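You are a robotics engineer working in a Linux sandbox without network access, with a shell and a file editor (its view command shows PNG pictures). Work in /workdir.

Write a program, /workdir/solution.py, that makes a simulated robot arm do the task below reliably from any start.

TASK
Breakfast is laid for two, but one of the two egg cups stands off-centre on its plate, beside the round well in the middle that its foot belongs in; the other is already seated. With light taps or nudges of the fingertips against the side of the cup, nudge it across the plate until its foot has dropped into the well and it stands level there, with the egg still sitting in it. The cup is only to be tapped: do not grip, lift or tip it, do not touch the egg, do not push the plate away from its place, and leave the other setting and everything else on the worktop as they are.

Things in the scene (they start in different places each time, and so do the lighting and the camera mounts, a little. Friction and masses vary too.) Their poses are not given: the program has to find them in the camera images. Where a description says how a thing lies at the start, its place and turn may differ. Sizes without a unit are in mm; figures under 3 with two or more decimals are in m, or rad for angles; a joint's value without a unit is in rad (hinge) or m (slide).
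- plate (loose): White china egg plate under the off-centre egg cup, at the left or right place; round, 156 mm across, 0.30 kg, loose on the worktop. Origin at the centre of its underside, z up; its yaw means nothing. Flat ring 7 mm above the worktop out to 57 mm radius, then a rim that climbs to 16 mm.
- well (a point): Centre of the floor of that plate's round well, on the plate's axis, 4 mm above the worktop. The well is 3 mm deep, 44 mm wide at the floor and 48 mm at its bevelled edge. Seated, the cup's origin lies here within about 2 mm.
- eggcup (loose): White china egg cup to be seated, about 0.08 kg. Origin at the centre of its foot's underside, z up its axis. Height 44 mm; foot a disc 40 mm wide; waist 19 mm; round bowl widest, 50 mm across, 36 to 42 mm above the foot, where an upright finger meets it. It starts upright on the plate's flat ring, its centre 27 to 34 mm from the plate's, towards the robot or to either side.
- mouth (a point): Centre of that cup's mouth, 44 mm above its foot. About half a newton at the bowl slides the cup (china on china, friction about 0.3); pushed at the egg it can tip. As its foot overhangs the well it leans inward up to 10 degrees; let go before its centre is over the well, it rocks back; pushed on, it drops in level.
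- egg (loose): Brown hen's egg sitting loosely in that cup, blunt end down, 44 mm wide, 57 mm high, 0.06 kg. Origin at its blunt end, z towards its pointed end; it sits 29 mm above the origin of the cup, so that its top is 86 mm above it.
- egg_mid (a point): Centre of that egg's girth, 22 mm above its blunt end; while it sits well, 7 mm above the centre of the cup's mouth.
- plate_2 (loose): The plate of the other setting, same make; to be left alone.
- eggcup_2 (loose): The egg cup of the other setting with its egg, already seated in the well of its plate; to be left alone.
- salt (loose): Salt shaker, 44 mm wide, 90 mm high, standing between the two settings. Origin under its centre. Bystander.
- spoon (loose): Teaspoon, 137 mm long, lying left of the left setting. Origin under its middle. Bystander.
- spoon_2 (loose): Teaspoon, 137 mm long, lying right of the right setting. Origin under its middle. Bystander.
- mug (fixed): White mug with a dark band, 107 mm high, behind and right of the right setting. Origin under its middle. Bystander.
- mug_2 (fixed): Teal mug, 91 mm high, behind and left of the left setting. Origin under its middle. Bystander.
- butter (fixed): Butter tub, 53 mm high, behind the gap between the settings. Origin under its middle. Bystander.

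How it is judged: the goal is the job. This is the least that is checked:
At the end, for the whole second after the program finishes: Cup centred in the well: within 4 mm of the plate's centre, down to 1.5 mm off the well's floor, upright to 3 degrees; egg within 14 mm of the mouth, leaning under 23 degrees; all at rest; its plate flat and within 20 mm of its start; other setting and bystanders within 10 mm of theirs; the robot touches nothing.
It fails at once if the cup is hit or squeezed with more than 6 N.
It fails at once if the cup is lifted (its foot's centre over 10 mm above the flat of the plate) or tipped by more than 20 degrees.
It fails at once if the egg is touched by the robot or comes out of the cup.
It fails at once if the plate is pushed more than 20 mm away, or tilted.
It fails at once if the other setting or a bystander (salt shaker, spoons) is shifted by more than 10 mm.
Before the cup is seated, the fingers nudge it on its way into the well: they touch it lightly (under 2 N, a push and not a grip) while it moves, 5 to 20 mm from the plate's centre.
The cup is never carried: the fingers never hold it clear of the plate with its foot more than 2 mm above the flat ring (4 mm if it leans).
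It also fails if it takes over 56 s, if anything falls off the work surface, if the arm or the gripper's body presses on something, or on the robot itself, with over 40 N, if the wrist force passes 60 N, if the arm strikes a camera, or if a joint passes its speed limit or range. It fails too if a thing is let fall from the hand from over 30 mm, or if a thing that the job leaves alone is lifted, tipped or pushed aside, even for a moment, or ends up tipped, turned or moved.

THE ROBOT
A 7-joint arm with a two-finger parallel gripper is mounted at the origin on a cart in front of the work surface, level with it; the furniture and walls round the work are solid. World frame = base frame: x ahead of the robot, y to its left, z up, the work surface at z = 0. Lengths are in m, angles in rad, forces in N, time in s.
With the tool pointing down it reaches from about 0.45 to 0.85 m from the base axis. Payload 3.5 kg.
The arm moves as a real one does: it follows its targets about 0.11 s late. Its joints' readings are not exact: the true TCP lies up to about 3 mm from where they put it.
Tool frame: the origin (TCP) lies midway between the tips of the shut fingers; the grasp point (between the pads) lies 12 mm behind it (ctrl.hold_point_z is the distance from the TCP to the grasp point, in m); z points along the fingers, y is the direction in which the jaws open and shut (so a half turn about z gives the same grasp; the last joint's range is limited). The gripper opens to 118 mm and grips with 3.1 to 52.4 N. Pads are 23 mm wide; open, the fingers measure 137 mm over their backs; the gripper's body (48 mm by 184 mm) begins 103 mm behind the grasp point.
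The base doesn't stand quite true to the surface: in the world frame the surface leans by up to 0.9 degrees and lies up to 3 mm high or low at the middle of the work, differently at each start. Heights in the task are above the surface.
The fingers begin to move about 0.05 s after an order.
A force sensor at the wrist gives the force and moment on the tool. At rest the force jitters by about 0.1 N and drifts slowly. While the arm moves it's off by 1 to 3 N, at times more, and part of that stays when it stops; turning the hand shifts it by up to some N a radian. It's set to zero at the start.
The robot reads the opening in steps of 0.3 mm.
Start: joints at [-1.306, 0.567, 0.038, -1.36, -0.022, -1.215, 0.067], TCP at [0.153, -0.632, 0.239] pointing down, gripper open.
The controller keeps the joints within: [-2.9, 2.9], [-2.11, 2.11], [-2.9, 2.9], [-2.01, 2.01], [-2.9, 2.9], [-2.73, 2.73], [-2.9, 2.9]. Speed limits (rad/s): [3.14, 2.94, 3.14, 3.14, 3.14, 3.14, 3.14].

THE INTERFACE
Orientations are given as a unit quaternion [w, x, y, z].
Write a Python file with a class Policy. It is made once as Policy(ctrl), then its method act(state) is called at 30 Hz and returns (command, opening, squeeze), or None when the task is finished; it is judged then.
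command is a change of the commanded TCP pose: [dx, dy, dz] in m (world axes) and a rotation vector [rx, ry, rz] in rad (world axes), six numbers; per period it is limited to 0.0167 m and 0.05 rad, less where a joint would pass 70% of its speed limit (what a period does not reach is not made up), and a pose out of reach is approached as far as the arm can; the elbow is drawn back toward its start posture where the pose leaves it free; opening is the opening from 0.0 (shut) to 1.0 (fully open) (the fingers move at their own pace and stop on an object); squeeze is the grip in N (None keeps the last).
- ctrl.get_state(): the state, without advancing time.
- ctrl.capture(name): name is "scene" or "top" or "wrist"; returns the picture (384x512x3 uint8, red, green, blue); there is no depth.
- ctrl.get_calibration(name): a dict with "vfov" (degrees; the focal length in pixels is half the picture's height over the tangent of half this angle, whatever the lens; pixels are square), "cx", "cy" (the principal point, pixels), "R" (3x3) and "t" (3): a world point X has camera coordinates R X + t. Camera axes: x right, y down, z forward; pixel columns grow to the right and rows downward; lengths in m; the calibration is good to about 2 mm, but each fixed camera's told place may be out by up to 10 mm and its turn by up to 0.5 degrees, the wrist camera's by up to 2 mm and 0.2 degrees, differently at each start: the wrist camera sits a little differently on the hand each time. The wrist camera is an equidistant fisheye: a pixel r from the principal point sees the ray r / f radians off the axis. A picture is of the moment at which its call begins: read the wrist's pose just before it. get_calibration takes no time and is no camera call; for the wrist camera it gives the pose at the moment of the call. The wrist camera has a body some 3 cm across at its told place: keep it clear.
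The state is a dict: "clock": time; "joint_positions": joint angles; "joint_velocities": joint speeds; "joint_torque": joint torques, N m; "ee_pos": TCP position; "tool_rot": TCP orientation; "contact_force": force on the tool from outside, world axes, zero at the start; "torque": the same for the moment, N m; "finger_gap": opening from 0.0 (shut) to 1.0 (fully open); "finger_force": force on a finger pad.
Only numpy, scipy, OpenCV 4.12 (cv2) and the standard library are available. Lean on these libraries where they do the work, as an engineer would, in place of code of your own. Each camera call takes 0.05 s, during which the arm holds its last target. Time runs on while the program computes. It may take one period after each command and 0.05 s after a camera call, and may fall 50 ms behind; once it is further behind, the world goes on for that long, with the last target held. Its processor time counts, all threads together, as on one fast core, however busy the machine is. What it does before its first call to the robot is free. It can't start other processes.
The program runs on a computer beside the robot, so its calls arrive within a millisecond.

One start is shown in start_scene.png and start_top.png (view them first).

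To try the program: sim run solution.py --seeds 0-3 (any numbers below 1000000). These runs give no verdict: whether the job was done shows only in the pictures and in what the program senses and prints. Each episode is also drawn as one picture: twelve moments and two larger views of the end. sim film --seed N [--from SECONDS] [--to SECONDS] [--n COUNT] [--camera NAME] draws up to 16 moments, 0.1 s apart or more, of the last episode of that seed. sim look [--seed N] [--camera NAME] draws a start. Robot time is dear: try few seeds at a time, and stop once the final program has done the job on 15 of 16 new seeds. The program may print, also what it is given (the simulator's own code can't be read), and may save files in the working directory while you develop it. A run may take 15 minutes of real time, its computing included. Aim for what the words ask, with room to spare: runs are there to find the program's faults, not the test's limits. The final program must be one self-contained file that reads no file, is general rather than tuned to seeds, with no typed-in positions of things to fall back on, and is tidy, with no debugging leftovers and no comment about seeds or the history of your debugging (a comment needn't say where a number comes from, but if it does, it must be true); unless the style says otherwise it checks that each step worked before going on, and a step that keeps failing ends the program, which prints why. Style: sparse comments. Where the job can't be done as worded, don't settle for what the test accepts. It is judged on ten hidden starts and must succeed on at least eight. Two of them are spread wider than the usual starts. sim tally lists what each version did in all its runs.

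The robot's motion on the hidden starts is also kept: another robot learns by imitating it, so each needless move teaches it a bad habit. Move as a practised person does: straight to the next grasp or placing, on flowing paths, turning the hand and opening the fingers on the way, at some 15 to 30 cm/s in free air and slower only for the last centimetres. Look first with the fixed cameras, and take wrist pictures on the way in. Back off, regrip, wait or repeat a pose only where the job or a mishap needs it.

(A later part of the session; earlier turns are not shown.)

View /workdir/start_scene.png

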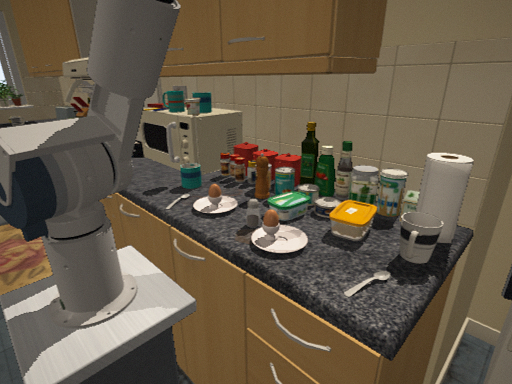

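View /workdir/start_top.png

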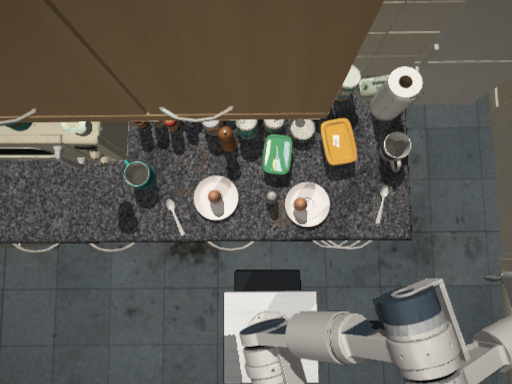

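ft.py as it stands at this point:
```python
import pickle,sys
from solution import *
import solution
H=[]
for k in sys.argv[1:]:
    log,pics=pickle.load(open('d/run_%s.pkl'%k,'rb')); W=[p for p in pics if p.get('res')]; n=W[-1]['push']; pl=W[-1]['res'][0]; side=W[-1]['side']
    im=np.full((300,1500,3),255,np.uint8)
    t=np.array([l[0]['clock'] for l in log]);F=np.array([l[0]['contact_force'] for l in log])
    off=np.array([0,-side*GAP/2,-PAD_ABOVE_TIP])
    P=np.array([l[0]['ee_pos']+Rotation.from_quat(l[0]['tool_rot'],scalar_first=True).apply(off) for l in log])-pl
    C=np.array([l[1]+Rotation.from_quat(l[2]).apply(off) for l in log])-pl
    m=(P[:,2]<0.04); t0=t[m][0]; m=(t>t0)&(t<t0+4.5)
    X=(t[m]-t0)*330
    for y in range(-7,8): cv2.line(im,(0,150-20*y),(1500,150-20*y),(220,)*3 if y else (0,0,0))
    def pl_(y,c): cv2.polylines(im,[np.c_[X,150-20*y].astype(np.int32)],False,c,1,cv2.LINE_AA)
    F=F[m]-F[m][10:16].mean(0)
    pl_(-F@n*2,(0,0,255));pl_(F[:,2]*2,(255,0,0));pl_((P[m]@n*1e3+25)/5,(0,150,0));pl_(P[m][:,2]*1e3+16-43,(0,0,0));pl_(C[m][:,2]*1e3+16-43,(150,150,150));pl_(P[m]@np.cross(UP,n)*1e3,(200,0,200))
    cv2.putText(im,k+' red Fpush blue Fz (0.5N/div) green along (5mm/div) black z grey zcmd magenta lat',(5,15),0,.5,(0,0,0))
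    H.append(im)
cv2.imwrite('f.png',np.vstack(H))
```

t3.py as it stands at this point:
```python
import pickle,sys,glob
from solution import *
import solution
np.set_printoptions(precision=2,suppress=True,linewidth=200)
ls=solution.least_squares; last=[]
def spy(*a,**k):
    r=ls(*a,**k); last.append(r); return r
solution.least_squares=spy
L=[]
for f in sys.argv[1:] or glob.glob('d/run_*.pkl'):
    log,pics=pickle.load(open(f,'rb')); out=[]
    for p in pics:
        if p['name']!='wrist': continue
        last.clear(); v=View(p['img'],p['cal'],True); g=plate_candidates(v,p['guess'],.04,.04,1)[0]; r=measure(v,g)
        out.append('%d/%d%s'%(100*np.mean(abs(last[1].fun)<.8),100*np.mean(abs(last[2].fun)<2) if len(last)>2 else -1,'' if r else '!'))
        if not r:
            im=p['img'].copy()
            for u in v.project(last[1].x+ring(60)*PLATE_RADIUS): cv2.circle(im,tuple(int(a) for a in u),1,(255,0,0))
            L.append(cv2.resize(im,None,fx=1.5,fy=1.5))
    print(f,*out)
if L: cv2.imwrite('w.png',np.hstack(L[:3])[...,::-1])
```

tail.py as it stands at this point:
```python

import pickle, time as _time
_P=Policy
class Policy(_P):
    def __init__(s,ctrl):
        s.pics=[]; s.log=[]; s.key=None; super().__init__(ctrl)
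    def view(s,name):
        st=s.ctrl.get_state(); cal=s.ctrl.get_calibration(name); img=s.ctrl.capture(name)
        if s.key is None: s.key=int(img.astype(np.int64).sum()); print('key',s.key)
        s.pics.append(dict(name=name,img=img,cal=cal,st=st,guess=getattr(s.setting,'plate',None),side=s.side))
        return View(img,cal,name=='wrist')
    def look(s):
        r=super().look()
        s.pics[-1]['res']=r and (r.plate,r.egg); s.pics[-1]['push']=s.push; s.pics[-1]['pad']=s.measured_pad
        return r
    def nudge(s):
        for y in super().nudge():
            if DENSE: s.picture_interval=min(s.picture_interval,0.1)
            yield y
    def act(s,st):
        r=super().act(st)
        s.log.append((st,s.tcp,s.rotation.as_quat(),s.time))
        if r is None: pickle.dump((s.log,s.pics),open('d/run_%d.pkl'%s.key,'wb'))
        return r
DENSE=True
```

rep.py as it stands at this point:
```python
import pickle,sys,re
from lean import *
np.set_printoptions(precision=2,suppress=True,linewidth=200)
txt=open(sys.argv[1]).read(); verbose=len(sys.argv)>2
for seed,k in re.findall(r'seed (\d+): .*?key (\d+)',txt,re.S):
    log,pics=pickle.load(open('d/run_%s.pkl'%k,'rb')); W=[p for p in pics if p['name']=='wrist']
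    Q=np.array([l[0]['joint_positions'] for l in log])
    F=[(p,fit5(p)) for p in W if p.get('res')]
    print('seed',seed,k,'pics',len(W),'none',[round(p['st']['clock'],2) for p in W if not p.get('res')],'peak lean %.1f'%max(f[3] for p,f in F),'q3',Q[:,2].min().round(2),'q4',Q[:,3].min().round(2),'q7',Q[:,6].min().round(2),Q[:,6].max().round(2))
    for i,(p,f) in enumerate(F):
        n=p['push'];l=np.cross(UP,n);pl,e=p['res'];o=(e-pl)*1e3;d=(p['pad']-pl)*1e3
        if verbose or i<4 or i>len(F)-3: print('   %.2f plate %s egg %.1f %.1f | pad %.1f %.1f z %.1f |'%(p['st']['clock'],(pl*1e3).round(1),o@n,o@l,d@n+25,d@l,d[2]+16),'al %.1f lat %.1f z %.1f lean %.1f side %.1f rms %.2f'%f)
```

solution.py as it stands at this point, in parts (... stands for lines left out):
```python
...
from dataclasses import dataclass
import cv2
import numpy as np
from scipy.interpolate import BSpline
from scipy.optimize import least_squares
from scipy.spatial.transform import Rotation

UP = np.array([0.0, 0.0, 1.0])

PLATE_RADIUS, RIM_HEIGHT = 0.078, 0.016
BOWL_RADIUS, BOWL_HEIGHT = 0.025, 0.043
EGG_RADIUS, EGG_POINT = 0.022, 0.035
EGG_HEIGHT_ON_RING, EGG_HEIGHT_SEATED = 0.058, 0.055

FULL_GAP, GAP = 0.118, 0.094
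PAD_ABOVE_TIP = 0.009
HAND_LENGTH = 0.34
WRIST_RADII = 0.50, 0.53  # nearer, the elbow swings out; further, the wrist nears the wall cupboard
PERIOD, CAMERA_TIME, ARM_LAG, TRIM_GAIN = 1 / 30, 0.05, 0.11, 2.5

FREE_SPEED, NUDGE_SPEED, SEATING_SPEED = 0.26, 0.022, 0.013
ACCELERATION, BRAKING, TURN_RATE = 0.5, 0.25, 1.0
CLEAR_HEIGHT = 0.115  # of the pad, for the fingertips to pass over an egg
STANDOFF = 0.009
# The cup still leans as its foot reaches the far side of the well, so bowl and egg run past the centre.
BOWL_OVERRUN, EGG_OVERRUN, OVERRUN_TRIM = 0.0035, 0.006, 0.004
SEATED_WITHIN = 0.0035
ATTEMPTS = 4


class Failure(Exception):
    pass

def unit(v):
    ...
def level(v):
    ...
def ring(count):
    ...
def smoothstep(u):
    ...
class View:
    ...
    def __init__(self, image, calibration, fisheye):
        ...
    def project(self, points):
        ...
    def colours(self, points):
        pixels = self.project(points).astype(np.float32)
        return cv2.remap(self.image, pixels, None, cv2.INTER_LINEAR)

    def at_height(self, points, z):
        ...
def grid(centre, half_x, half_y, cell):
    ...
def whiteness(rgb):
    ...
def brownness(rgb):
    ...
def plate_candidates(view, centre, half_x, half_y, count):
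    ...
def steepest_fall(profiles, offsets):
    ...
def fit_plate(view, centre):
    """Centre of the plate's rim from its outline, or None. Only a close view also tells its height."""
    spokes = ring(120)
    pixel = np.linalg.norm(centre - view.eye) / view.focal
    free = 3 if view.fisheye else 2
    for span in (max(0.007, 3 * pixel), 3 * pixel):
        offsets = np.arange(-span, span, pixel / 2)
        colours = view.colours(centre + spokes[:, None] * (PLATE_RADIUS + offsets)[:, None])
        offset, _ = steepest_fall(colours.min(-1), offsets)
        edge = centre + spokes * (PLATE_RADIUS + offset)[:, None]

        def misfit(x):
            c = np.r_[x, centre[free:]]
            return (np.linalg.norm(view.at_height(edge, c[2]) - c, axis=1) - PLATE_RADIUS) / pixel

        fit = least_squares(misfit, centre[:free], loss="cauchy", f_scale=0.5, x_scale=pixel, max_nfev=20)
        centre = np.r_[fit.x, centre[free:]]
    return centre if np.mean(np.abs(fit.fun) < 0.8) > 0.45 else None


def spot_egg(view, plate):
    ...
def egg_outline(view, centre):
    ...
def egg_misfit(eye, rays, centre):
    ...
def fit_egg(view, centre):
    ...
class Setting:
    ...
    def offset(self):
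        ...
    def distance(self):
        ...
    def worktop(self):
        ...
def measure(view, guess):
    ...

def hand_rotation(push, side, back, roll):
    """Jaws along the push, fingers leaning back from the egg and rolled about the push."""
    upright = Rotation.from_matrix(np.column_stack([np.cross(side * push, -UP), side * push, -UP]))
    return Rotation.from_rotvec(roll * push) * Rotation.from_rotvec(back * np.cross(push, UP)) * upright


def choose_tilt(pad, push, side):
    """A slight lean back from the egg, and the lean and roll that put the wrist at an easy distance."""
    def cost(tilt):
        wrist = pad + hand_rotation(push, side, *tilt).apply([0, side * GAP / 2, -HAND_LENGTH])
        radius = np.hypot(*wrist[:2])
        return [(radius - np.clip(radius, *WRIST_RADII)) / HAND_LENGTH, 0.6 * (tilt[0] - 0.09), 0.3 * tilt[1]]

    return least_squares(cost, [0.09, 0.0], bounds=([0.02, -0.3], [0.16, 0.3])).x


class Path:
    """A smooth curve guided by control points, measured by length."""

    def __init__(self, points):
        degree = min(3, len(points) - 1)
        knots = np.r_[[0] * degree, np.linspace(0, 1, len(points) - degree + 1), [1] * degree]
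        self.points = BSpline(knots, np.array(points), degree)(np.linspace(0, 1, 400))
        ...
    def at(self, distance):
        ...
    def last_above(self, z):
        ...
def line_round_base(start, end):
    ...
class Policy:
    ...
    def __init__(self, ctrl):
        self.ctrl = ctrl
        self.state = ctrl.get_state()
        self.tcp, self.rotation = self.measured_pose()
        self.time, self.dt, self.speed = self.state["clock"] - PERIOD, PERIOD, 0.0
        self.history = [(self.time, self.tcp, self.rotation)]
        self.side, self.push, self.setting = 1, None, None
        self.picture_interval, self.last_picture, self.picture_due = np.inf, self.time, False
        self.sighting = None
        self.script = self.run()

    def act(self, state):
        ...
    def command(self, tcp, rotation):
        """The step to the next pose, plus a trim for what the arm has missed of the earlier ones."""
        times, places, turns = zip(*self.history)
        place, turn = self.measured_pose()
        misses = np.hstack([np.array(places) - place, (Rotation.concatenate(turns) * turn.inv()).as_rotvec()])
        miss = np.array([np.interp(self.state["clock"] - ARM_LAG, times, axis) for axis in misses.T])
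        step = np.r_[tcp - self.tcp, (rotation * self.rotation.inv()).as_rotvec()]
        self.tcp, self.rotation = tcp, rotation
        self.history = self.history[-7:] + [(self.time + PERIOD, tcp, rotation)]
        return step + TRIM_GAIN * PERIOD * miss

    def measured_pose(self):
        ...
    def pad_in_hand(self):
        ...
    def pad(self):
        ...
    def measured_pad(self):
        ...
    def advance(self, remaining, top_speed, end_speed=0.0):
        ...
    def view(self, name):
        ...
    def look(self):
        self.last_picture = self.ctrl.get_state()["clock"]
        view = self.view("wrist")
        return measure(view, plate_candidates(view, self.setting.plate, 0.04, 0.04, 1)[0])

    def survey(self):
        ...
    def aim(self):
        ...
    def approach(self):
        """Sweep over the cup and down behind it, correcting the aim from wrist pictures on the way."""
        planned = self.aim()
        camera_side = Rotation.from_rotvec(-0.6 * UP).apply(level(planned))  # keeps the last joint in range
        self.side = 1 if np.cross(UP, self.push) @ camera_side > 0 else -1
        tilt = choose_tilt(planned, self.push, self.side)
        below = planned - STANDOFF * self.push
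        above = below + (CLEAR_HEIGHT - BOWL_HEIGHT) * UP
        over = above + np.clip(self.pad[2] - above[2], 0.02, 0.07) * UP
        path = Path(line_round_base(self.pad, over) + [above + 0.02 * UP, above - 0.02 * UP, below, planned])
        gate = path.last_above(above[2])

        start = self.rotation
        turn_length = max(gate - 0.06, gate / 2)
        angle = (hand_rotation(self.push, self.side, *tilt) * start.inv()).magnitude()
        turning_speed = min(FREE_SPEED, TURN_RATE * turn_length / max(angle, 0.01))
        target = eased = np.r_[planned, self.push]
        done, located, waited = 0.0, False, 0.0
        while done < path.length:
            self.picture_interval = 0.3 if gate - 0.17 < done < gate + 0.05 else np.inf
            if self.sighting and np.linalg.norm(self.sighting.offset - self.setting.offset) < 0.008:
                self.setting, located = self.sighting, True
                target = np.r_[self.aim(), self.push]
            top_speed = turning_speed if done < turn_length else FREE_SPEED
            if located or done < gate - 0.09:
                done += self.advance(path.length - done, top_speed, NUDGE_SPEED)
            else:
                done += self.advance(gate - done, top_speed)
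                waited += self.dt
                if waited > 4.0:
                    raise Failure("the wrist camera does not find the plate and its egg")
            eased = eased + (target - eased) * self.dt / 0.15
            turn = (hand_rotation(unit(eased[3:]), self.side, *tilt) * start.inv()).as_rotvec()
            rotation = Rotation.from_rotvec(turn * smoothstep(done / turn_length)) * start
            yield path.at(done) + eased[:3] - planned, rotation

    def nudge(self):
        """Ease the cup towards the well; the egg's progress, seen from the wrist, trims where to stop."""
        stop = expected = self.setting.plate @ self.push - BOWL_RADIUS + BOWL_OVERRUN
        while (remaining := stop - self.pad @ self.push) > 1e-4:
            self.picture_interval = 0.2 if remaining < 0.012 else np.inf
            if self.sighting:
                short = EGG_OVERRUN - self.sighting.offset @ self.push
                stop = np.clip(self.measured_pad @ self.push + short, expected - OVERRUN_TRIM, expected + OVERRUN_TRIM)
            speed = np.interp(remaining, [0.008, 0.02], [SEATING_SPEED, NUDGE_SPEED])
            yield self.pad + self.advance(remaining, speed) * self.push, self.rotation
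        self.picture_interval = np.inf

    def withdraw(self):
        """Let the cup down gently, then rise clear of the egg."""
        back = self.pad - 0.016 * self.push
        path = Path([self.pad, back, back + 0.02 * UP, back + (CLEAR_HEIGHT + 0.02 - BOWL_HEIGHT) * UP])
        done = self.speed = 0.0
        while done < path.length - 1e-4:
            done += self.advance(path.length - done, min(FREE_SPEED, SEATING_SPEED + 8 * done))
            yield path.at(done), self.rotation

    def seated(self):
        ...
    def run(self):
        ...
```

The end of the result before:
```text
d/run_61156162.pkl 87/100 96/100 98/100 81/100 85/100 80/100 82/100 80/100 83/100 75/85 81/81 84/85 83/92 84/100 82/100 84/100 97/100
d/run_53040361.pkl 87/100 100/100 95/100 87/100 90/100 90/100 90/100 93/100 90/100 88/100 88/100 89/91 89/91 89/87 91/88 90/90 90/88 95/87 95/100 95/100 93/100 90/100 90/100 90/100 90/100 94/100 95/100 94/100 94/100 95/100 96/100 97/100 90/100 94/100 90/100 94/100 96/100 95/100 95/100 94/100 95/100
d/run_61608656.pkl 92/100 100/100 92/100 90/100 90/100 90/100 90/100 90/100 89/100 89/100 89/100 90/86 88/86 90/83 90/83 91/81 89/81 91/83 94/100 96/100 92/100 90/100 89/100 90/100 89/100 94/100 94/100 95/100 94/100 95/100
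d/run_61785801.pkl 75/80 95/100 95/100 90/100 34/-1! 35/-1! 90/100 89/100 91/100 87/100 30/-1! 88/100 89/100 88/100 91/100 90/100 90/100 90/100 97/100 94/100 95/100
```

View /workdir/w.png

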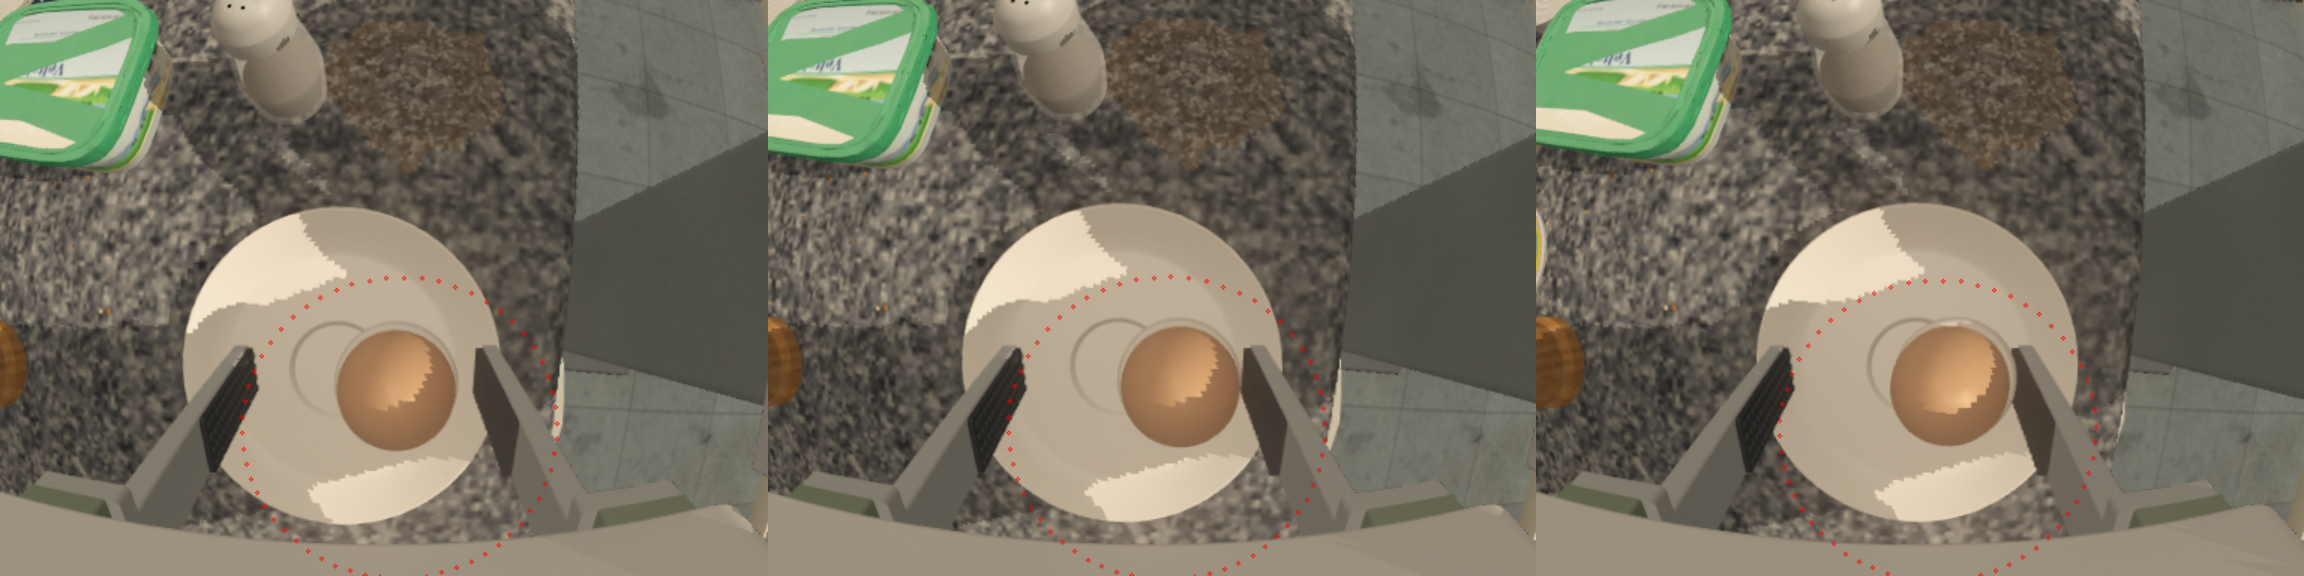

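```bash
cd /workdir; python3 - <<'E'
s=open('solution.py').read()
s=s.replace("cv2.remap(self.image, pixels, None, cv2.INTER_LINEAR)","cv2.remap(self.image, pixels, None, cv2.INTER_LINEAR, borderMode=cv2.BORDER_REPLICATE)")
s=s.replace("< 0.8) > 0.45","< 0.8) > 0.55")
s=s.replace('''        return measure(view, plate_candidates(view, self.setting.plate, 0.04, 0.04, 1)[0])
''','''        guess = self.setting.plate
        return measure(view, guess) or measure(view, plate_candidates(view, guess, 0.03, 0.03, 1)[0])
''')
s=s.replace("BOWL_RADIUS, BOWL_HEIGHT = 0.025, 0.043","BOWL_RADIUS, BOWL_HEIGHT = 0.025, 0.046")
s=s.replace("PAD_ABOVE_TIP = 0.009","PAD_ABOVE_TIP = 0.008")
s=s.replace('''# The cup still leans as its foot reaches the far side of the well, so bowl and egg run past the centre.
BOWL_OVERRUN, EGG_OVERRUN, OVERRUN_TRIM = 0.0035, 0.006, 0.004''','''# The nudge ends as the foot meets the far side of the well, a little past the centre.
OVERRUN, OVERRUN_TRIM = 0.0038, 0.004''')
s=s.replace("BOWL_OVERRUN","OVERRUN").replace("EGG_OVERRUN","OVERRUN")
s=s.replace('''            yield self.pad + self.advance(remaining, speed) * self.push, self.rotation
''','''            # The pad sinks with the cup, or its friction would hold the cup leaning.
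            sink = np.interp(remaining, [0.001, 0.003, 0.018, 0.03], [0.0, 0.4, 0.4, 0.12])
            yield self.pad + self.advance(remaining, speed) * (self.push - sink * UP), self.rotation
''')
s=s.replace('''        path = Path([self.pad, back, back + 0.02 * UP, back + (CLEAR_HEIGHT + 0.02 - BOWL_HEIGHT) * UP])''',
'''        clear = level(back) + (self.setting.worktop + CLEAR_HEIGHT + 0.02) * UP
        path = Path([self.pad, back, back + 0.02 * UP, clear])''')
open('solution.py','w').write(s)
E
cat > t4.py <<'E'
import pickle,sys,glob
from solution import *
rng=np.random.default_rng(0)
for f in sorted(glob.glob('d/run_*.pkl')):
    log,pics=pickle.load(open(f,'rb')); W=[p for p in pics if p['name']=='wrist']; out=[]
    for p in W[:3]+W[-1:]:
        if not p['res']: out.append('x'); continue
        v=View(p['img'],p['cal'],True); bad=0;none=0
        for _ in range(12):
            g=p['res'][0]+rng.uniform(-1,1,3)*[.022,.022,.007]
            r=measure(v,g) or measure(v,plate_candidates(v,g,.03,.03,1)[0])
            if not r: none+=1
            elif np.abs(r.plate-p['res'][0]).max()>.002 or np.abs(r.egg-p['res'][1])[:2].max()>.001: bad+=1
        out.append((none,bad))
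    print(f,out)
E
python3 t4.py; cat solution.py tail.py > dbg.py; sim run dbg.py --seeds 23,2,96 | tee out.txt; python3 rep.py out.txt v; python3 ft.py $(grep -o 'key [0-9]*' out.txt | cut -d' ' -f2)
```

View /workdir/f.png

```text
d/run_53040361.pkl [(0, 0), (0, 0), (0, 0), (0, 0)]
d/run_61156162.pkl [(0, 0), (0, 0), (0, 0), (0, 0)]
d/run_61608656.pkl [(0, 0), (0, 0), (0, 0), (0, 0)]
d/run_61785801.pkl [(0, 0), (0, 0), (0, 0), (0, 0)]
seed 23: ran (9.8 s)
  peaks (forces smoothed over 0.04 s; joint_speed as a share of its limit): {'wrist_N': 1.75, 'joint_speed': 0.21}
  printed:
    key 53040361
    Cup seated; its egg is 1.8 mm from the plate's centre.
seed 2: ran (10.03 s)
  peaks (forces smoothed over 0.04 s; joint_speed as a share of its limit): {'wrist_N': 1.69, 'joint_speed': 0.2}
  printed:
    key 61608656
    Cup seated; its egg is 2.9 mm from the plate's centre.
seed 96: ran (9.2 s)
  peaks (forces smoothed over 0.04 s; joint_speed as a share of its limit): {'wrist_N': 1.82, 'joint_speed': 0.4}
  printed:
    key 54104208
    Cup seated; its egg is 2.4 mm from the plate's centre.
seed 2 drawn, picture: /workdir/pics/film_20_2.png
seed 23 drawn, picture: /workdir/pics/film_20_23.png
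seed 96 drawn, picture: /workdir/pics/film_20_96.png
3 run
seed 23 53040361 pics 21 none [] peak lean 13.0 q3 -0.09 q4 -1.99 q7 0.07 0.74
   3.55 plate [523.9 168.7  18.7] egg -31.2 -0.8 | pad 76.7 -25.8 z 188.7 | al -33.3 lat -1.5 z 51.3 lean -6.2 side 0.6 rms 0.17
   3.90 plate [524.8 168.1  19.7] egg -31.0 0.0 | pad -18.4 -9.2 z 180.1 | al -31.3 lat -0.8 z 52.9 lean -3.6 side -0.5 rms 0.12
   4.25 plate [525.3 168.3  19.7] egg -30.9 -0.0 | pad -52.5 1.4 z 116.1 | al -30.9 lat -0.9 z 54.8 lean 0.3 side -0.7 rms 0.12
   4.87 plate [525.1 168.5  19.4] egg -31.0 0.0 | pad -38.9 0.3 z 43.7 | al -31.1 lat -0.4 z 56.6 lean -0.2 side -0.0 rms 0.13
   5.02 plate [525.1 168.6  19.4] egg -31.0 0.0 | pad -36.5 0.1 z 43.4 | al -31.0 lat -0.4 z 56.8 lean -0.4 side -0.5 rms 0.14
   5.17 plate [525.  168.5  19.3] egg -31.1 0.1 | pad -34.0 -0.5 z 43.0 | al -31.1 lat -0.2 z 57.6 lean -0.4 side -1.7 rms 0.30
   5.32 plate [525.  168.5  19.3] egg -31.1 0.1 | pad -31.3 -0.9 z 42.7 | al -31.0 lat -0.1 z 58.0 lean -1.0 side -2.5 rms 0.26
   5.47 plate [525.  168.5  19.3] egg -28.2 -0.2 | pad -28.8 -1.1 z 42.5 | al -28.3 lat -0.1 z 58.5 lean 2.3 side -2.5 rms 0.37
   5.62 plate [524.9 168.6  19.3] egg -23.1 0.0 | pad -24.6 -0.5 z 42.8 | al -23.5 lat -0.0 z 58.0 lean 5.8 side -1.1 rms 0.18
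   5.77 plate [524.9 168.5  19.2] egg -17.8 0.1 | pad -20.3 0.7 z 43.7 | al -18.4 lat 0.0 z 57.3 lean 8.0 side 0.3 rms 0.32
   5.92 plate [524.8 168.5  19.3] egg -12.2 -0.2 | pad -16.6 1.1 z 43.4 | al -12.9 lat -0.1 z 56.9 lean 12.0 side 0.5 rms 0.14
   6.07 plate [524.8 168.6  19.2] egg -9.0 -0.1 | pad -13.9 1.5 z 43.3 | al -9.8 lat 0.1 z 56.7 lean 13.0 side 0.8 rms 0.11
   6.22 plate [524.8 168.6  19.2] egg -7.1 0.7 | pad -11.7 1.8 z 43.2 | al -7.7 lat 0.9 z 56.7 lean 12.8 side -0.3 rms 0.12
   6.37 plate [524.7 168.6  19.2] egg -6.0 -0.0 | pad -9.3 1.2 z 40.9 | al -6.7 lat 0.2 z 56.1 lean 9.6 side 0.4 rms 0.11
   6.52 plate [524.7 168.6  19.2] egg -4.7 -0.4 | pad -7.0 0.6 z 38.5 | al -5.1 lat -0.2 z 56.0 lean 6.6 side 0.2 rms 0.12
   6.67 plate [524.7 168.7  19.2] egg -3.0 -0.4 | pad -4.9 0.5 z 37.4 | al -3.4 lat -0.2 z 55.8 lean 5.6 side 0.4 rms 0.17
   6.82 plate [524.7 168.7  19.1] egg -1.7 -1.0 | pad -3.0 0.4 z 36.7 | al -2.0 lat -0.7 z 55.7 lean 4.5 side 1.0 rms 0.23
   6.97 plate [524.6 168.7  19.1] egg -0.7 0.2 | pad -1.3 0.5 z 36.1 | al -0.8 lat 0.3 z 55.5 lean 2.8 side -0.9 rms 0.24
   7.12 plate [524.7 168.7  19.2] egg 0.6 0.9 | pad 0.5 0.4 z 35.4 | al 0.5 lat 0.8 z 55.1 lean 1.1 side -1.8 rms 0.23
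   7.27 plate [524.6 168.7  19.2] egg 2.1 0.9 | pad 2.1 0.4 z 35.2 | al 2.1 lat 0.9 z 55.4 lean 0.7 side -2.1 rms 0.25
   8.45 plate [524.6 168.3  19.3] egg 1.8 0.4 | pad -13.4 1.6 z 133.6 | al 1.8 lat -0.6 z 49.7 lean -1.3 side 2.5 rms 0.14
seed 2 61608656 pics 21 none [] peak lean 13.0 q3 -0.09 q4 -1.98 q7 0.07 0.65
   3.82 plate [482.5 231.5  17. ] egg -31.8 -0.6 | pad 67.9 -26.5 z 191.2 | al -34.5 lat -1.6 z 50.2 lean -2.3 side 0.3 rms 0.17
   4.17 plate [484.  231.6  17. ] egg -31.4 -0.0 | pad -16.1 -14.2 z 183.1 | al -32.4 lat -1.8 z 45.6 lean -3.8 side 3.8 rms 0.12
   4.52 plate [483.8 230.8  15.9] egg -31.1 -0.0 | pad -53.7 2.2 z 121.6 | al -31.1 lat -1.1 z 54.0 lean 1.2 side 0.2 rms 0.13
   5.13 plate [483.4 231.1  16.4] egg -31.1 -0.1 | pad -39.9 -0.3 z 43.8 | al -31.2 lat -0.4 z 57.2 lean 1.0 side -0.3 rms 0.14
   5.28 plate [483.4 231.2  16.4] egg -31.1 -0.1 | pad -36.4 -0.2 z 43.3 | al -31.2 lat -0.3 z 57.7 lean 0.8 side -1.1 rms 0.14
   5.43 plate [483.4 231.2  16.4] egg -31.2 -0.1 | pad -33.7 -0.3 z 43.3 | al -31.2 lat -0.1 z 58.3 lean 0.7 side -2.4 rms 0.22
   5.58 plate [483.4 231.2  16.4] egg -30.2 -0.2 | pad -31.0 -0.2 z 43.3 | al -30.2 lat -0.1 z 59.1 lean 1.4 side -3.3 rms 0.24
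   5.73 plate [483.3 231.2  16.4] egg -27.1 -0.3 | pad -28.1 -0.4 z 43.0 | al -27.2 lat -0.1 z 59.1 lean 4.1 side -2.6 rms 0.23
   5.88 plate [483.3 231.2  16.4] egg -24.4 -0.1 | pad -25.2 -0.6 z 42.4 | al -24.5 lat 0.1 z 59.1 lean 3.4 side -2.8 rms 0.25
   6.03 plate [483.3 231.2  16.5] egg -20.8 0.3 | pad -21.6 -0.3 z 41.9 | al -20.9 lat 0.5 z 58.9 lean 3.2 side -2.9 rms 0.24
   6.18 plate [483.2 231.2  16.5] egg -13.9 -0.0 | pad -17.0 0.3 z 41.2 | al -14.5 lat 0.1 z 57.3 lean 8.0 side -0.2 rms 0.19
   6.33 plate [483.2 231.3  16.5] egg -7.9 -0.4 | pad -13.1 0.6 z 40.1 | al -8.6 lat -0.1 z 56.7 lean 13.0 side 0.7 rms 0.12
   6.48 plate [483.1 231.3  16.4] egg -6.0 -0.4 | pad -10.5 0.7 z 39.2 | al -6.6 lat -0.0 z 56.6 lean 11.4 side 0.5 rms 0.14
   6.63 plate [483.1 231.3  16.4] egg -4.3 -0.5 | pad -8.3 0.7 z 38.4 | al -4.9 lat 0.0 z 56.4 lean 10.3 side 0.7 rms 0.16
   6.78 plate [483.1 231.3  16.5] egg -2.7 -0.3 | pad -6.2 0.8 z 37.7 | al -3.2 lat 0.2 z 56.3 lean 9.0 side -0.1 rms 0.14
   6.93 plate [483.1 231.3  16.5] egg -1.3 -0.5 | pad -4.2 0.9 z 36.9 | al -1.8 lat 0.0 z 56.4 lean 7.5 side -0.4 rms 0.19
   7.08 plate [483.1 231.3  16.4] egg 0.1 -0.6 | pad -2.2 0.9 z 36.2 | al -0.3 lat -0.1 z 56.1 lean 6.4 side -0.2 rms 0.23
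   7.23 plate [483.  231.4  16.5] egg -0.2 0.8 | pad -0.4 0.9 z 35.4 | al -0.2 lat 0.8 z 55.6 lean 1.3 side -3.3 rms 0.27
   7.38 plate [483.  231.3  16.5] egg 1.2 0.6 | pad 1.2 0.9 z 35.2 | al 1.2 lat 0.6 z 55.4 lean 0.9 side -2.8 rms 0.29
   7.53 plate [483.  231.4  16.5] egg 2.9 0.6 | pad 2.9 0.8 z 34.9 | al 2.9 lat 0.5 z 55.3 lean 0.8 side -2.7 rms 0.29
   8.68 plate [483.2 230.9  16.4] egg 2.9 0.3 | pad -13.0 1.7 z 133.4 | al 2.8 lat -0.9 z 50.2 lean 0.9 side 0.3 rms 0.12
seed 96 54104208 pics 21 none [] peak lean 12.9 q3 -0.77 q4 -2.0 q7 0.07 1.89
   2.95 plate [440.6  84.7  13.9] egg -29.1 -0.1 | pad -45.6 -127.9 z 194.4 | al -28.9 lat 2.8 z 53.1 lean -0.7 side 2.1 rms 0.26
   3.30 plate [441.2  84.4  14.1] egg -28.9 0.3 | pad -44.5 -40.4 z 185.0 | al -28.7 lat 1.4 z 52.5 lean -1.4 side -0.7 rms 0.10
   3.65 plate [441.5  84.5  14. ] egg -28.9 -0.0 | pad -45.9 2.8 z 119.1 | al -28.9 lat 0.3 z 55.2 lean 0.5 side 1.6 rms 0.12
   4.27 plate [441.3  84.6  13.6] egg -29.0 0.1 | pad -43.1 -3.2 z 46.9 | al -28.9 lat 0.3 z 56.9 lean -0.5 side 0.0 rms 0.10
   4.42 plate [441.4  84.6  13.7] egg -29.1 0.0 | pad -37.1 -2.2 z 45.0 | al -29.0 lat 0.2 z 56.9 lean -1.1 side -0.0 rms 0.10
   4.57 plate [441.3  84.5  13.7] egg -29.0 0.0 | pad -30.7 -0.8 z 44.2 | al -29.0 lat 0.2 z 57.2 lean -0.6 side 0.6 rms 0.10
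   4.72 plate [441.4  84.5  13.6] egg -28.9 0.1 | pad -27.8 -0.1 z 43.8 | al -28.8 lat 0.2 z 58.0 lean -1.3 side 2.3 rms 0.17
   4.87 plate [441.4  84.4  13.7] egg -25.8 0.2 | pad -25.4 0.4 z 43.5 | al -26.0 lat 0.3 z 57.9 lean 2.8 side 1.0 rms 0.13
   5.02 plate [441.3  84.4  13.7] egg -21.9 0.3 | pad -22.1 0.3 z 43.4 | al -22.4 lat 0.3 z 57.9 lean 7.3 side 0.5 rms 0.11
   5.17 plate [441.4  84.4  13.7] egg -18.2 0.3 | pad -18.9 0.1 z 43.0 | al -18.9 lat 0.3 z 57.6 lean 10.4 side -0.5 rms 0.11
   5.32 plate [441.4  84.3  13.7] egg -15.0 0.4 | pad -15.7 -0.0 z 42.1 | al -15.7 lat 0.3 z 57.3 lean 10.1 side -0.3 rms 0.10
   5.47 plate [441.4  84.3  13.7] egg -10.7 0.5 | pad -12.6 -0.1 z 41.1 | al -11.6 lat 0.4 z 57.1 lean 12.9 side -0.3 rms 0.09
   5.62 plate [441.4  84.3  13.7] egg -9.0 0.5 | pad -10.1 -0.0 z 40.0 | al -9.7 lat 0.4 z 57.0 lean 10.8 side 0.1 rms 0.11
   5.77 plate [441.4  84.3  13.6] egg -7.3 0.7 | pad -7.7 0.1 z 39.3 | al -7.9 lat 0.5 z 56.6 lean 9.6 side -0.5 rms 0.09
   5.92 plate [441.4  84.3  13.7] egg -5.4 0.8 | pad -5.6 0.1 z 38.4 | al -6.0 lat 0.6 z 56.6 lean 8.3 side -0.1 rms 0.10
   6.07 plate [441.4  84.3  13.7] egg -3.6 1.0 | pad -3.6 0.1 z 37.6 | al -4.1 lat 0.8 z 56.4 lean 7.0 side 0.2 rms 0.10
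   6.22 plate [441.4  84.3  13.7] egg -1.9 1.0 | pad -1.6 0.2 z 36.9 | al -2.2 lat 0.8 z 56.2 lean 5.6 side 0.2 rms 0.11
   6.37 plate [441.3  84.2  13.7] egg -0.3 1.6 | pad 0.4 0.2 z 36.1 | al -0.5 lat 1.4 z 56.0 lean 4.4 side 0.2 rms 0.12
   6.52 plate [441.4  84.2  13.7] egg 0.7 1.0 | pad 2.3 0.2 z 35.5 | al 0.8 lat 1.1 z 55.4 lean -1.2 side 2.2 rms 0.18
   6.67 plate [441.4  84.2  13.7] egg 2.2 1.2 | pad 3.9 0.2 z 35.3 | al 2.3 lat 1.2 z 55.4 lean -1.0 side 2.3 rms 0.17
   7.85 plate [441.2  84.2  13.6] egg 2.2 0.9 | pad -9.3 0.6 z 132.3 | al 2.2 lat 1.3 z 51.9 lean 0.1 side 1.0 rms 0.10
```

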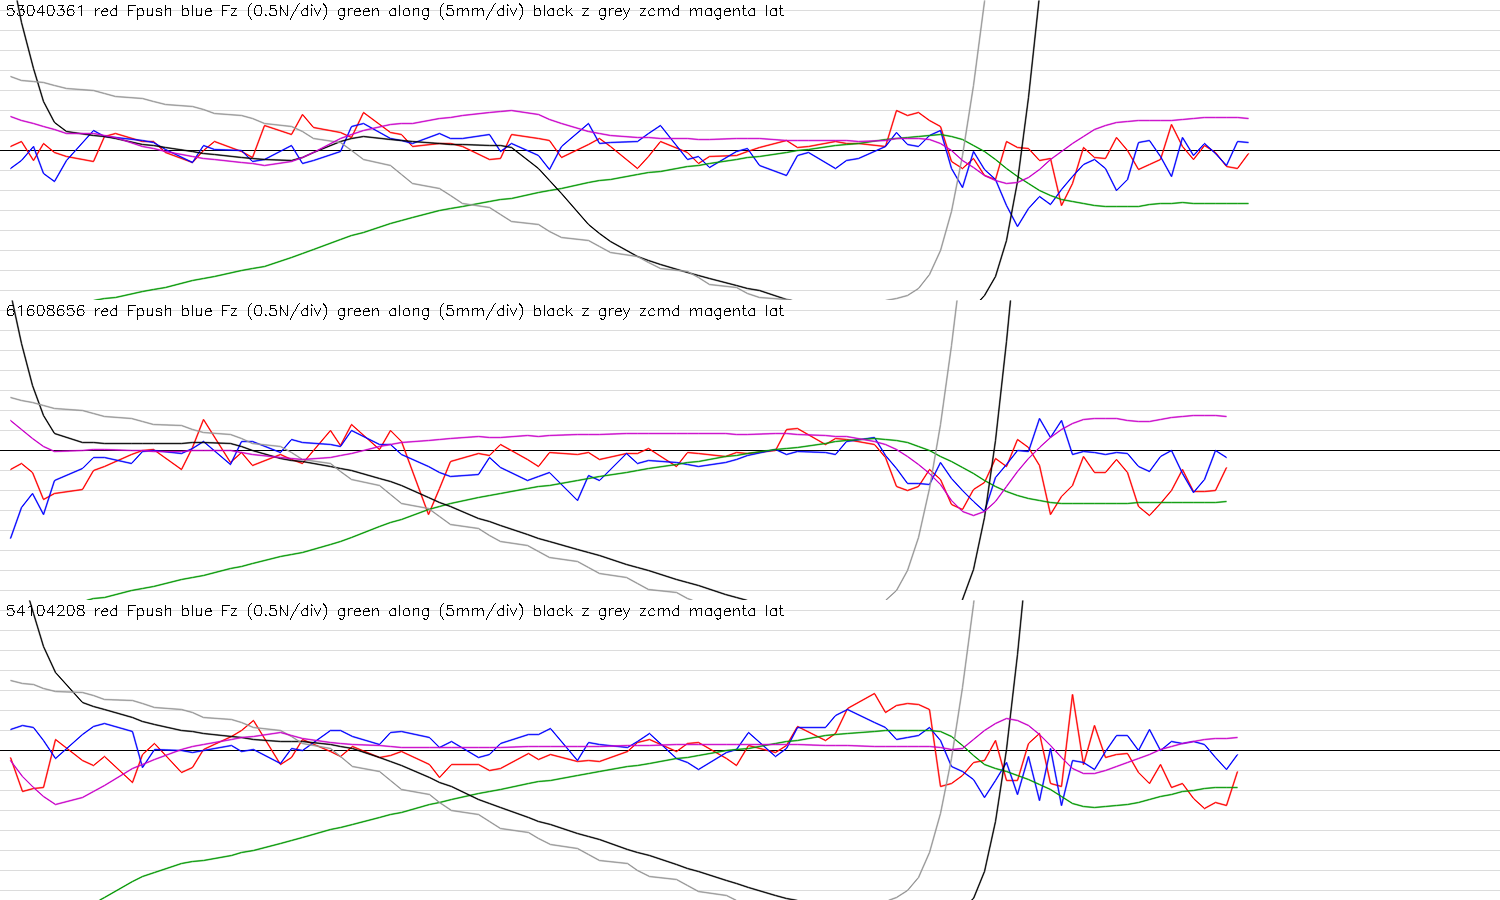

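```bash
cd /workdir; python3 - <<'E'
s=open('solution.py').read()
s=s.replace("OVERRUN, OVERRUN_TRIM = 0.0038, 0.004","OVERRUN, OVERRUN_TRIM = 0.003, 0.004")
s=s.replace("SEATED_WITHIN = 0.0035","SEATED_WITHIN = 0.004")
s=s.replace("WRIST_RADII = 0.50, 0.53  # nearer, the elbow swings out; further, the wrist nears the wall cupboard","WRIST_RADII = 0.50, 0.54  # nearer, the elbow swings out; further, the hand nears the back of the worktop")
a=s.index("def choose_tilt"); b=s.index("class Path")
s=s[:a]+'''def choose_tilt(stroke, push, side):
    """A slight lean back from the egg, and the lean and roll that keep the wrist at an easy distance."""
    def cost(tilt):
        wrists = stroke + hand_rotation(push, side, *tilt).apply([0, side * GAP / 2, -HAND_LENGTH])
        radii = np.hypot(wrists[:, 0], wrists[:, 1])
        return np.r_[(radii - np.clip(radii, *WRIST_RADII)) / HAND_LENGTH, 0.6 * (tilt[0] - 0.09), 0.4 * tilt[1]]

    return least_squares(cost, [0.09, 0.0], bounds=([0.02, -0.3], [0.2, 0.3])).x


'''+s[b:]
s=s.replace('''        tilt = choose_tilt(planned, self.push, self.side)
''','''        stroke = np.array([planned, self.setting.plate - BOWL_RADIUS * self.push])
        tilt = choose_tilt(stroke, self.push, self.side)
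''')
s=s.replace('''        miss = np.array([np.interp''','''        self.miss = np.array([np.interp''').replace("TRIM_GAIN * PERIOD * miss","TRIM_GAIN * PERIOD * self.miss")
s=s.replace('''        self.history = [(self.time, self.tcp, self.rotation)]
''','''        self.history, self.miss = [(self.time, self.tcp, self.rotation)], np.zeros(6)
''')
s=s.replace('''            top_speed = turning_speed if''','''            if done > gate and np.hypot(*self.miss[:2]) > 0.014:
                raise Failure("the arm cannot follow the way down behind the cup")
            top_speed = turning_speed if''')
open('solution.py','w').write(s)
t=open('tail.py').read()
t=t.replace("DENSE=True","DENSE=False").replace("s.rotation.as_quat(),s.time))","s.rotation.as_quat(),s.time,s.miss))")
open('tail.py','w').write(t)
t=open('rep.py').read()
t=t.replace("    for i,(p,f)","""    zs=np.array([l[1][2] for l in log]); M=np.array([l[4] for l in log]); Rz=Rotation.from_quat(log[-1][2]).apply([0,0,-1]); n=W[-1]['push']
    print('   miss low %.1f all %.1f'%(np.linalg.norm(M[zs<.13,:2],axis=1).max()*1e3,np.linalg.norm(M[:,:3],axis=1).max()*1e3),'back %.0f roll %.0f'%(-Rz@n*57,Rz@np.cross(UP,n)*57))
    for i,(p,f)""").replace("i<4 or i>len(F)-3","i==2 or i>len(F)-4")
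open('rep.py','w').write(t)
E
cat solution.py tail.py > dbg.py; sim run dbg.py --seeds 97,84,89,64,25,30,60,80 | tee out.txt | grep -v drawn; python3 rep.py out.txt; python3 ft.py $(grep -o 'key [0-9]*' out.txt | cut -d' ' -f2)
```

```text
seed 97: ran (8.98 s)
  peaks (forces smoothed over 0.04 s; joint_speed as a share of its limit): {'wrist_N': 1.88, 'joint_speed': 0.19}
  printed:
    key 57558631
    Cup seated; its egg is 0.6 mm from the plate's centre.
seed 84: ran (9.38 s)
  peaks (forces smoothed over 0.04 s; joint_speed as a share of its limit): {'wrist_N': 2.11, 'joint_speed': 0.23}
  printed:
    key 50385217
    Cup seated; its egg is 1.9 mm from the plate's centre.
seed 89: ran (10.93 s)
  peaks (forces smoothed over 0.04 s; joint_speed as a share of its limit): {'wrist_N': 1.97, 'joint_speed': 0.34}
  printed:
    key 56601681
    Cup not seated; its egg is 1.7 mm from the plate's centre.
    Cup seated; its egg is 2.1 mm from the plate's centre.
seed 64: ran (7.78 s)
  peaks (forces smoothed over 0.04 s; joint_speed as a share of its limit): {'wrist_N': 2.07, 'joint_speed': 0.27}
  printed:
    key 61220744
    Cup seated; its egg is 0.9 mm from the plate's centre.
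seed 25: ran (12.28 s)
  peaks (forces smoothed over 0.04 s; joint_speed as a share of its limit): {'wrist_N': 2.11, 'joint_speed': 0.2}
  printed:
    key 62961774
    Cup not seated; its egg is 1.4 mm from the plate's centre.
    Cup seated; its egg is 2.8 mm from the plate's centre.
seed 30: ran (10.27 s)
  peaks (forces smoothed over 0.04 s; joint_speed as a share of its limit): {'wrist_N': 1.98, 'joint_speed': 0.21}
  printed:
    key 53495807
    Cup seated; its egg is 1.7 mm from the plate's centre.
seed 60: ran (17.4 s)
  peaks (forces smoothed over 0.04 s; joint_speed as a share of its limit): {'wrist_N': 1.42, 'joint_speed': 0.17}
  printed:
    key 56035389
    Cup not seated; its egg is 0.7 mm from the plate's centre.
    Cup not seated; its egg is 0.6 mm from the plate's centre.
    Cup not seated; its egg is 0.6 mm from the plate's centre.
    Cup not seated; its egg is 0.6 mm from the plate's centre.
    Stopped: the cup did not drop into the well in 4 nudges.
seed 80: ran (11.02 s)
  peaks (forces smoothed over 0.04 s; joint_speed as a share of its limit): {'wrist_N': 1.75, 'joint_speed': 0.24}
  printed:
    key 57516970
    Cup not seated; its egg is 1.7 mm from the plate's centre.
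    Cup seated; its egg is 1.4 mm from the plate's centre.
8 run
seed 97 57558631 pics 8 none [] peak lean 9.9 q3 -0.03 q4 -2.0 q7 -0.04 0.11
   miss low 3.4 all 3.6 back 5 roll -11
   3.38 plate [420.7  65.5  17.1] egg -32.4 -0.3 | pad -47.8 0.0 z 120.3 | al -31.9 lat 2.8 z 53.9 lean -0.8 side 1.6 rms 0.09
   6.03 plate [420.9  65.8  17.6] egg -2.5 1.2 | pad -2.9 0.0 z 35.9 | al -3.2 lat 1.4 z 55.7 lean 6.0 side 1.5 rms 5.23
   6.28 plate [420.9  65.8  17.6] egg -0.3 1.2 | pad 0.4 0.2 z 34.7 | al -0.8 lat 1.7 z 55.3 lean 4.2 side 0.8 rms 5.54
   7.63 plate [420.7  65.9  17.9] egg 0.5 0.2 | pad -12.7 0.2 z 131.8 | al 0.9 lat 2.7 z 51.2 lean -0.6 side 1.0 rms 0.08
seed 84 50385217 pics 8 none [] peak lean 9.1 q3 -0.06 q4 -2.0 q7 0.07 0.49
   miss low 6.6 all 6.8 back 3 roll -11
   3.75 plate [413.1 158.   18.7] egg -33.3 -0.1 | pad -50.5 1.0 z 113.9 | al -32.9 lat 2.8 z 53.6 lean -0.3 side -0.5 rms 0.11
   6.47 plate [413.4 158.3  18.5] egg -2.5 1.1 | pad -2.4 -0.2 z 36.2 | al -3.2 lat 1.9 z 54.7 lean 5.6 side -3.1 rms 7.87
   6.72 plate [413.5 158.3  18.6] egg -0.3 0.8 | pad 0.7 0.0 z 34.9 | al -0.8 lat 1.9 z 54.4 lean 3.6 side -2.7 rms 7.61
   8.03 plate [413.3 158.   18.4] egg 1.8 0.7 | pad -12.1 -1.1 z 132.8 | al 2.1 lat 3.3 z 50.5 lean -0.4 side 0.6 rms 0.11
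seed 89 56601681 pics 13 none [] peak lean 9.5 q3 -0.3 q4 -2.0 q7 -0.77 0.08
   miss low 5.7 all 6.2 back 1 roll 9
   3.02 plate [438.  -93.4  17.7] egg -27.6 -0.1 | pad -45.9 -0.2 z 119.1 | al -27.8 lat -2.1 z 54.2 lean 0.5 side 2.8 rms 0.11
   8.18 plate [437.8 -93.1  17.8] egg -1.2 0.8 | pad -5.7 2.1 z 44.2 | al -1.6 lat -0.5 z 53.3 lean -0.3 side 2.8 rms 0.14
   8.43 plate [437.8 -93.2  18.1] egg 0.3 1.0 | pad -1.9 2.2 z 42.7 | al 0.0 lat -0.1 z 53.7 lean 0.2 side 1.4 rms 0.32
   9.58 plate [437.5 -93.3  17.8] egg 1.8 1.1 | pad -15.9 1.6 z 132.5 | al 1.5 lat -1.2 z 50.0 lean 0.2 side 2.6 rms 0.13
seed 64 61220744 pics 8 none [] peak lean 9.5 q3 -0.37 q4 -2.0 q7 0.07 1.1
   miss low 6.0 all 7.0 back 1 roll -10
   2.62 plate [ 413.9 -216.    13.5] egg -26.8 -0.0 | pad -44.0 -0.3 z 120.2 | al -26.6 lat 1.6 z 55.1 lean -0.5 side -0.9 rms 0.14
   5.03 plate [ 413.3 -216.    13.5] egg -1.0 1.7 | pad -1.7 1.3 z 36.8 | al -1.8 lat 1.6 z 55.2 lean 6.4 side -3.0 rms 1.85
   5.28 plate [ 413.2 -216.1   13.4] egg 1.0 0.9 | pad 1.5 1.3 z 36.2 | al 0.4 lat 1.6 z 54.7 lean 4.2 side -2.2 rms 1.78
   6.43 plate [ 413.5 -216.    13.2] egg 0.9 0.2 | pad -12.6 0.3 z 133.0 | al 1.1 lat 2.2 z 51.1 lean -0.8 side -0.8 rms 0.15
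seed 25 62961774 pics 14 none [] peak lean 10.2 q3 -0.11 q4 -1.99 q7 -0.44 0.09
   miss low 5.6 all 6.9 back 5 roll 0
   3.92 plate [515.1 110.2  16. ] egg -28.2 -0.2 | pad -46.5 1.3 z 116.8 | al -28.1 lat -1.3 z 54.5 lean -0.6 side 1.5 rms 0.09
   9.53 plate [514.4 110.1  16. ] egg -0.3 0.6 | pad -1.0 1.4 z 43.2 | al -0.4 lat -0.1 z 54.4 lean -0.0 side -1.8 rms 0.23
   9.78 plate [514.4 110.1  16. ] egg 2.0 0.6 | pad 1.5 1.8 z 42.8 | al 2.0 lat -0.2 z 54.3 lean 0.1 side -1.7 rms 0.22
   10.93 plate [514.5 110.1  15.9] egg 2.8 0.5 | pad -14.2 2.1 z 132.3 | al 2.9 lat -0.6 z 51.7 lean -1.0 side 0.1 rms 0.11
seed 30 53495807 pics 9 none [] peak lean 8.3 q3 -0.05 q4 -1.95 q7 0.07 1.92
   miss low 5.8 all 6.9 back 7 roll -1
   4.58 plate [504.4 280.2  11.1] egg -32.0 1.3 | pad -49.9 0.9 z 125.4 | al -31.2 lat 3.6 z 50.9 lean -2.5 side -0.0 rms 0.11
   7.48 plate [504.2 280.6  11.8] egg -1.2 0.7 | pad 1.0 -0.9 z 34.4 | al -1.2 lat 1.4 z 53.7 lean 0.8 side -2.3 rms 0.16
   7.73 plate [504.2 280.6  11.8] egg 1.2 0.9 | pad 4.0 -0.6 z 34.2 | al 1.4 lat 1.5 z 54.2 lean -1.0 side -1.2 rms 0.16
   8.92 plate [504.4 280.1  12.4] egg 1.7 0.3 | pad -9.8 1.0 z 130.3 | al 2.1 lat 1.7 z 50.9 lean -1.5 side -0.9 rms 0.12
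seed 60 56035389 pics 29 none [2.02, 2.37] peak lean 10.7 q3 -0.19 q4 -2.0 q7 -0.63 0.09
   miss low 4.7 all 7.1 back 7 roll -7
   5.02 plate [ 428.  -138.    14.2] egg -8.4 2.8 | pad -10.1 0.5 z 38.4 | al -9.6 lat 1.7 z 56.4 lean 10.7 side -2.0 rms 0.20
   14.65 plate [ 427.9 -137.9   14.1] egg -0.0 0.7 | pad -4.3 -1.4 z 43.6 | al 0.2 lat 1.9 z 52.7 lean -0.7 side -4.0 rms 0.19
   14.90 plate [ 427.9 -138.    14.2] egg -0.0 0.6 | pad -0.3 -2.0 z 42.6 | al 0.2 lat 1.8 z 53.1 lean -1.4 side -3.5 rms 0.20
   16.05 plate [ 427.9 -138.1   14.5] egg 0.1 0.5 | pad -17.1 -1.7 z 132.0 | al 0.6 lat 2.3 z 51.4 lean -1.2 side 0.1 rms 0.09
seed 80 57516970 pics 14 none [] peak lean 8.0 q3 -0.14 q4 -1.99 q7 0.07 0.86
   miss low 6.5 all 7.4 back 2 roll -5
   2.52 plate [ 424.6 -215.3   11.7] egg -29.3 -0.1 | pad -44.9 1.7 z 120.0 | al -29.1 lat 2.6 z 53.4 lean -1.0 side -0.1 rms 0.11
   8.17 plate [ 424.6 -215.3   11.5] egg -0.2 -1.2 | pad -0.6 -1.0 z 42.7 | al -0.0 lat 0.4 z 53.0 lean -1.5 side -0.5 rms 0.28
   8.42 plate [ 424.6 -215.2   11.3] egg 1.6 -0.9 | pad 1.4 -0.2 z 42.1 | al 1.7 lat 0.5 z 53.3 lean -1.1 side -0.6 rms 0.24
   9.67 plate [ 424.4 -215.3   11.3] egg 1.4 -0.1 | pad -12.2 -1.9 z 132.7 | al 1.6 lat 1.8 z 50.8 lean -1.5 side 1.7 rms 0.11
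```

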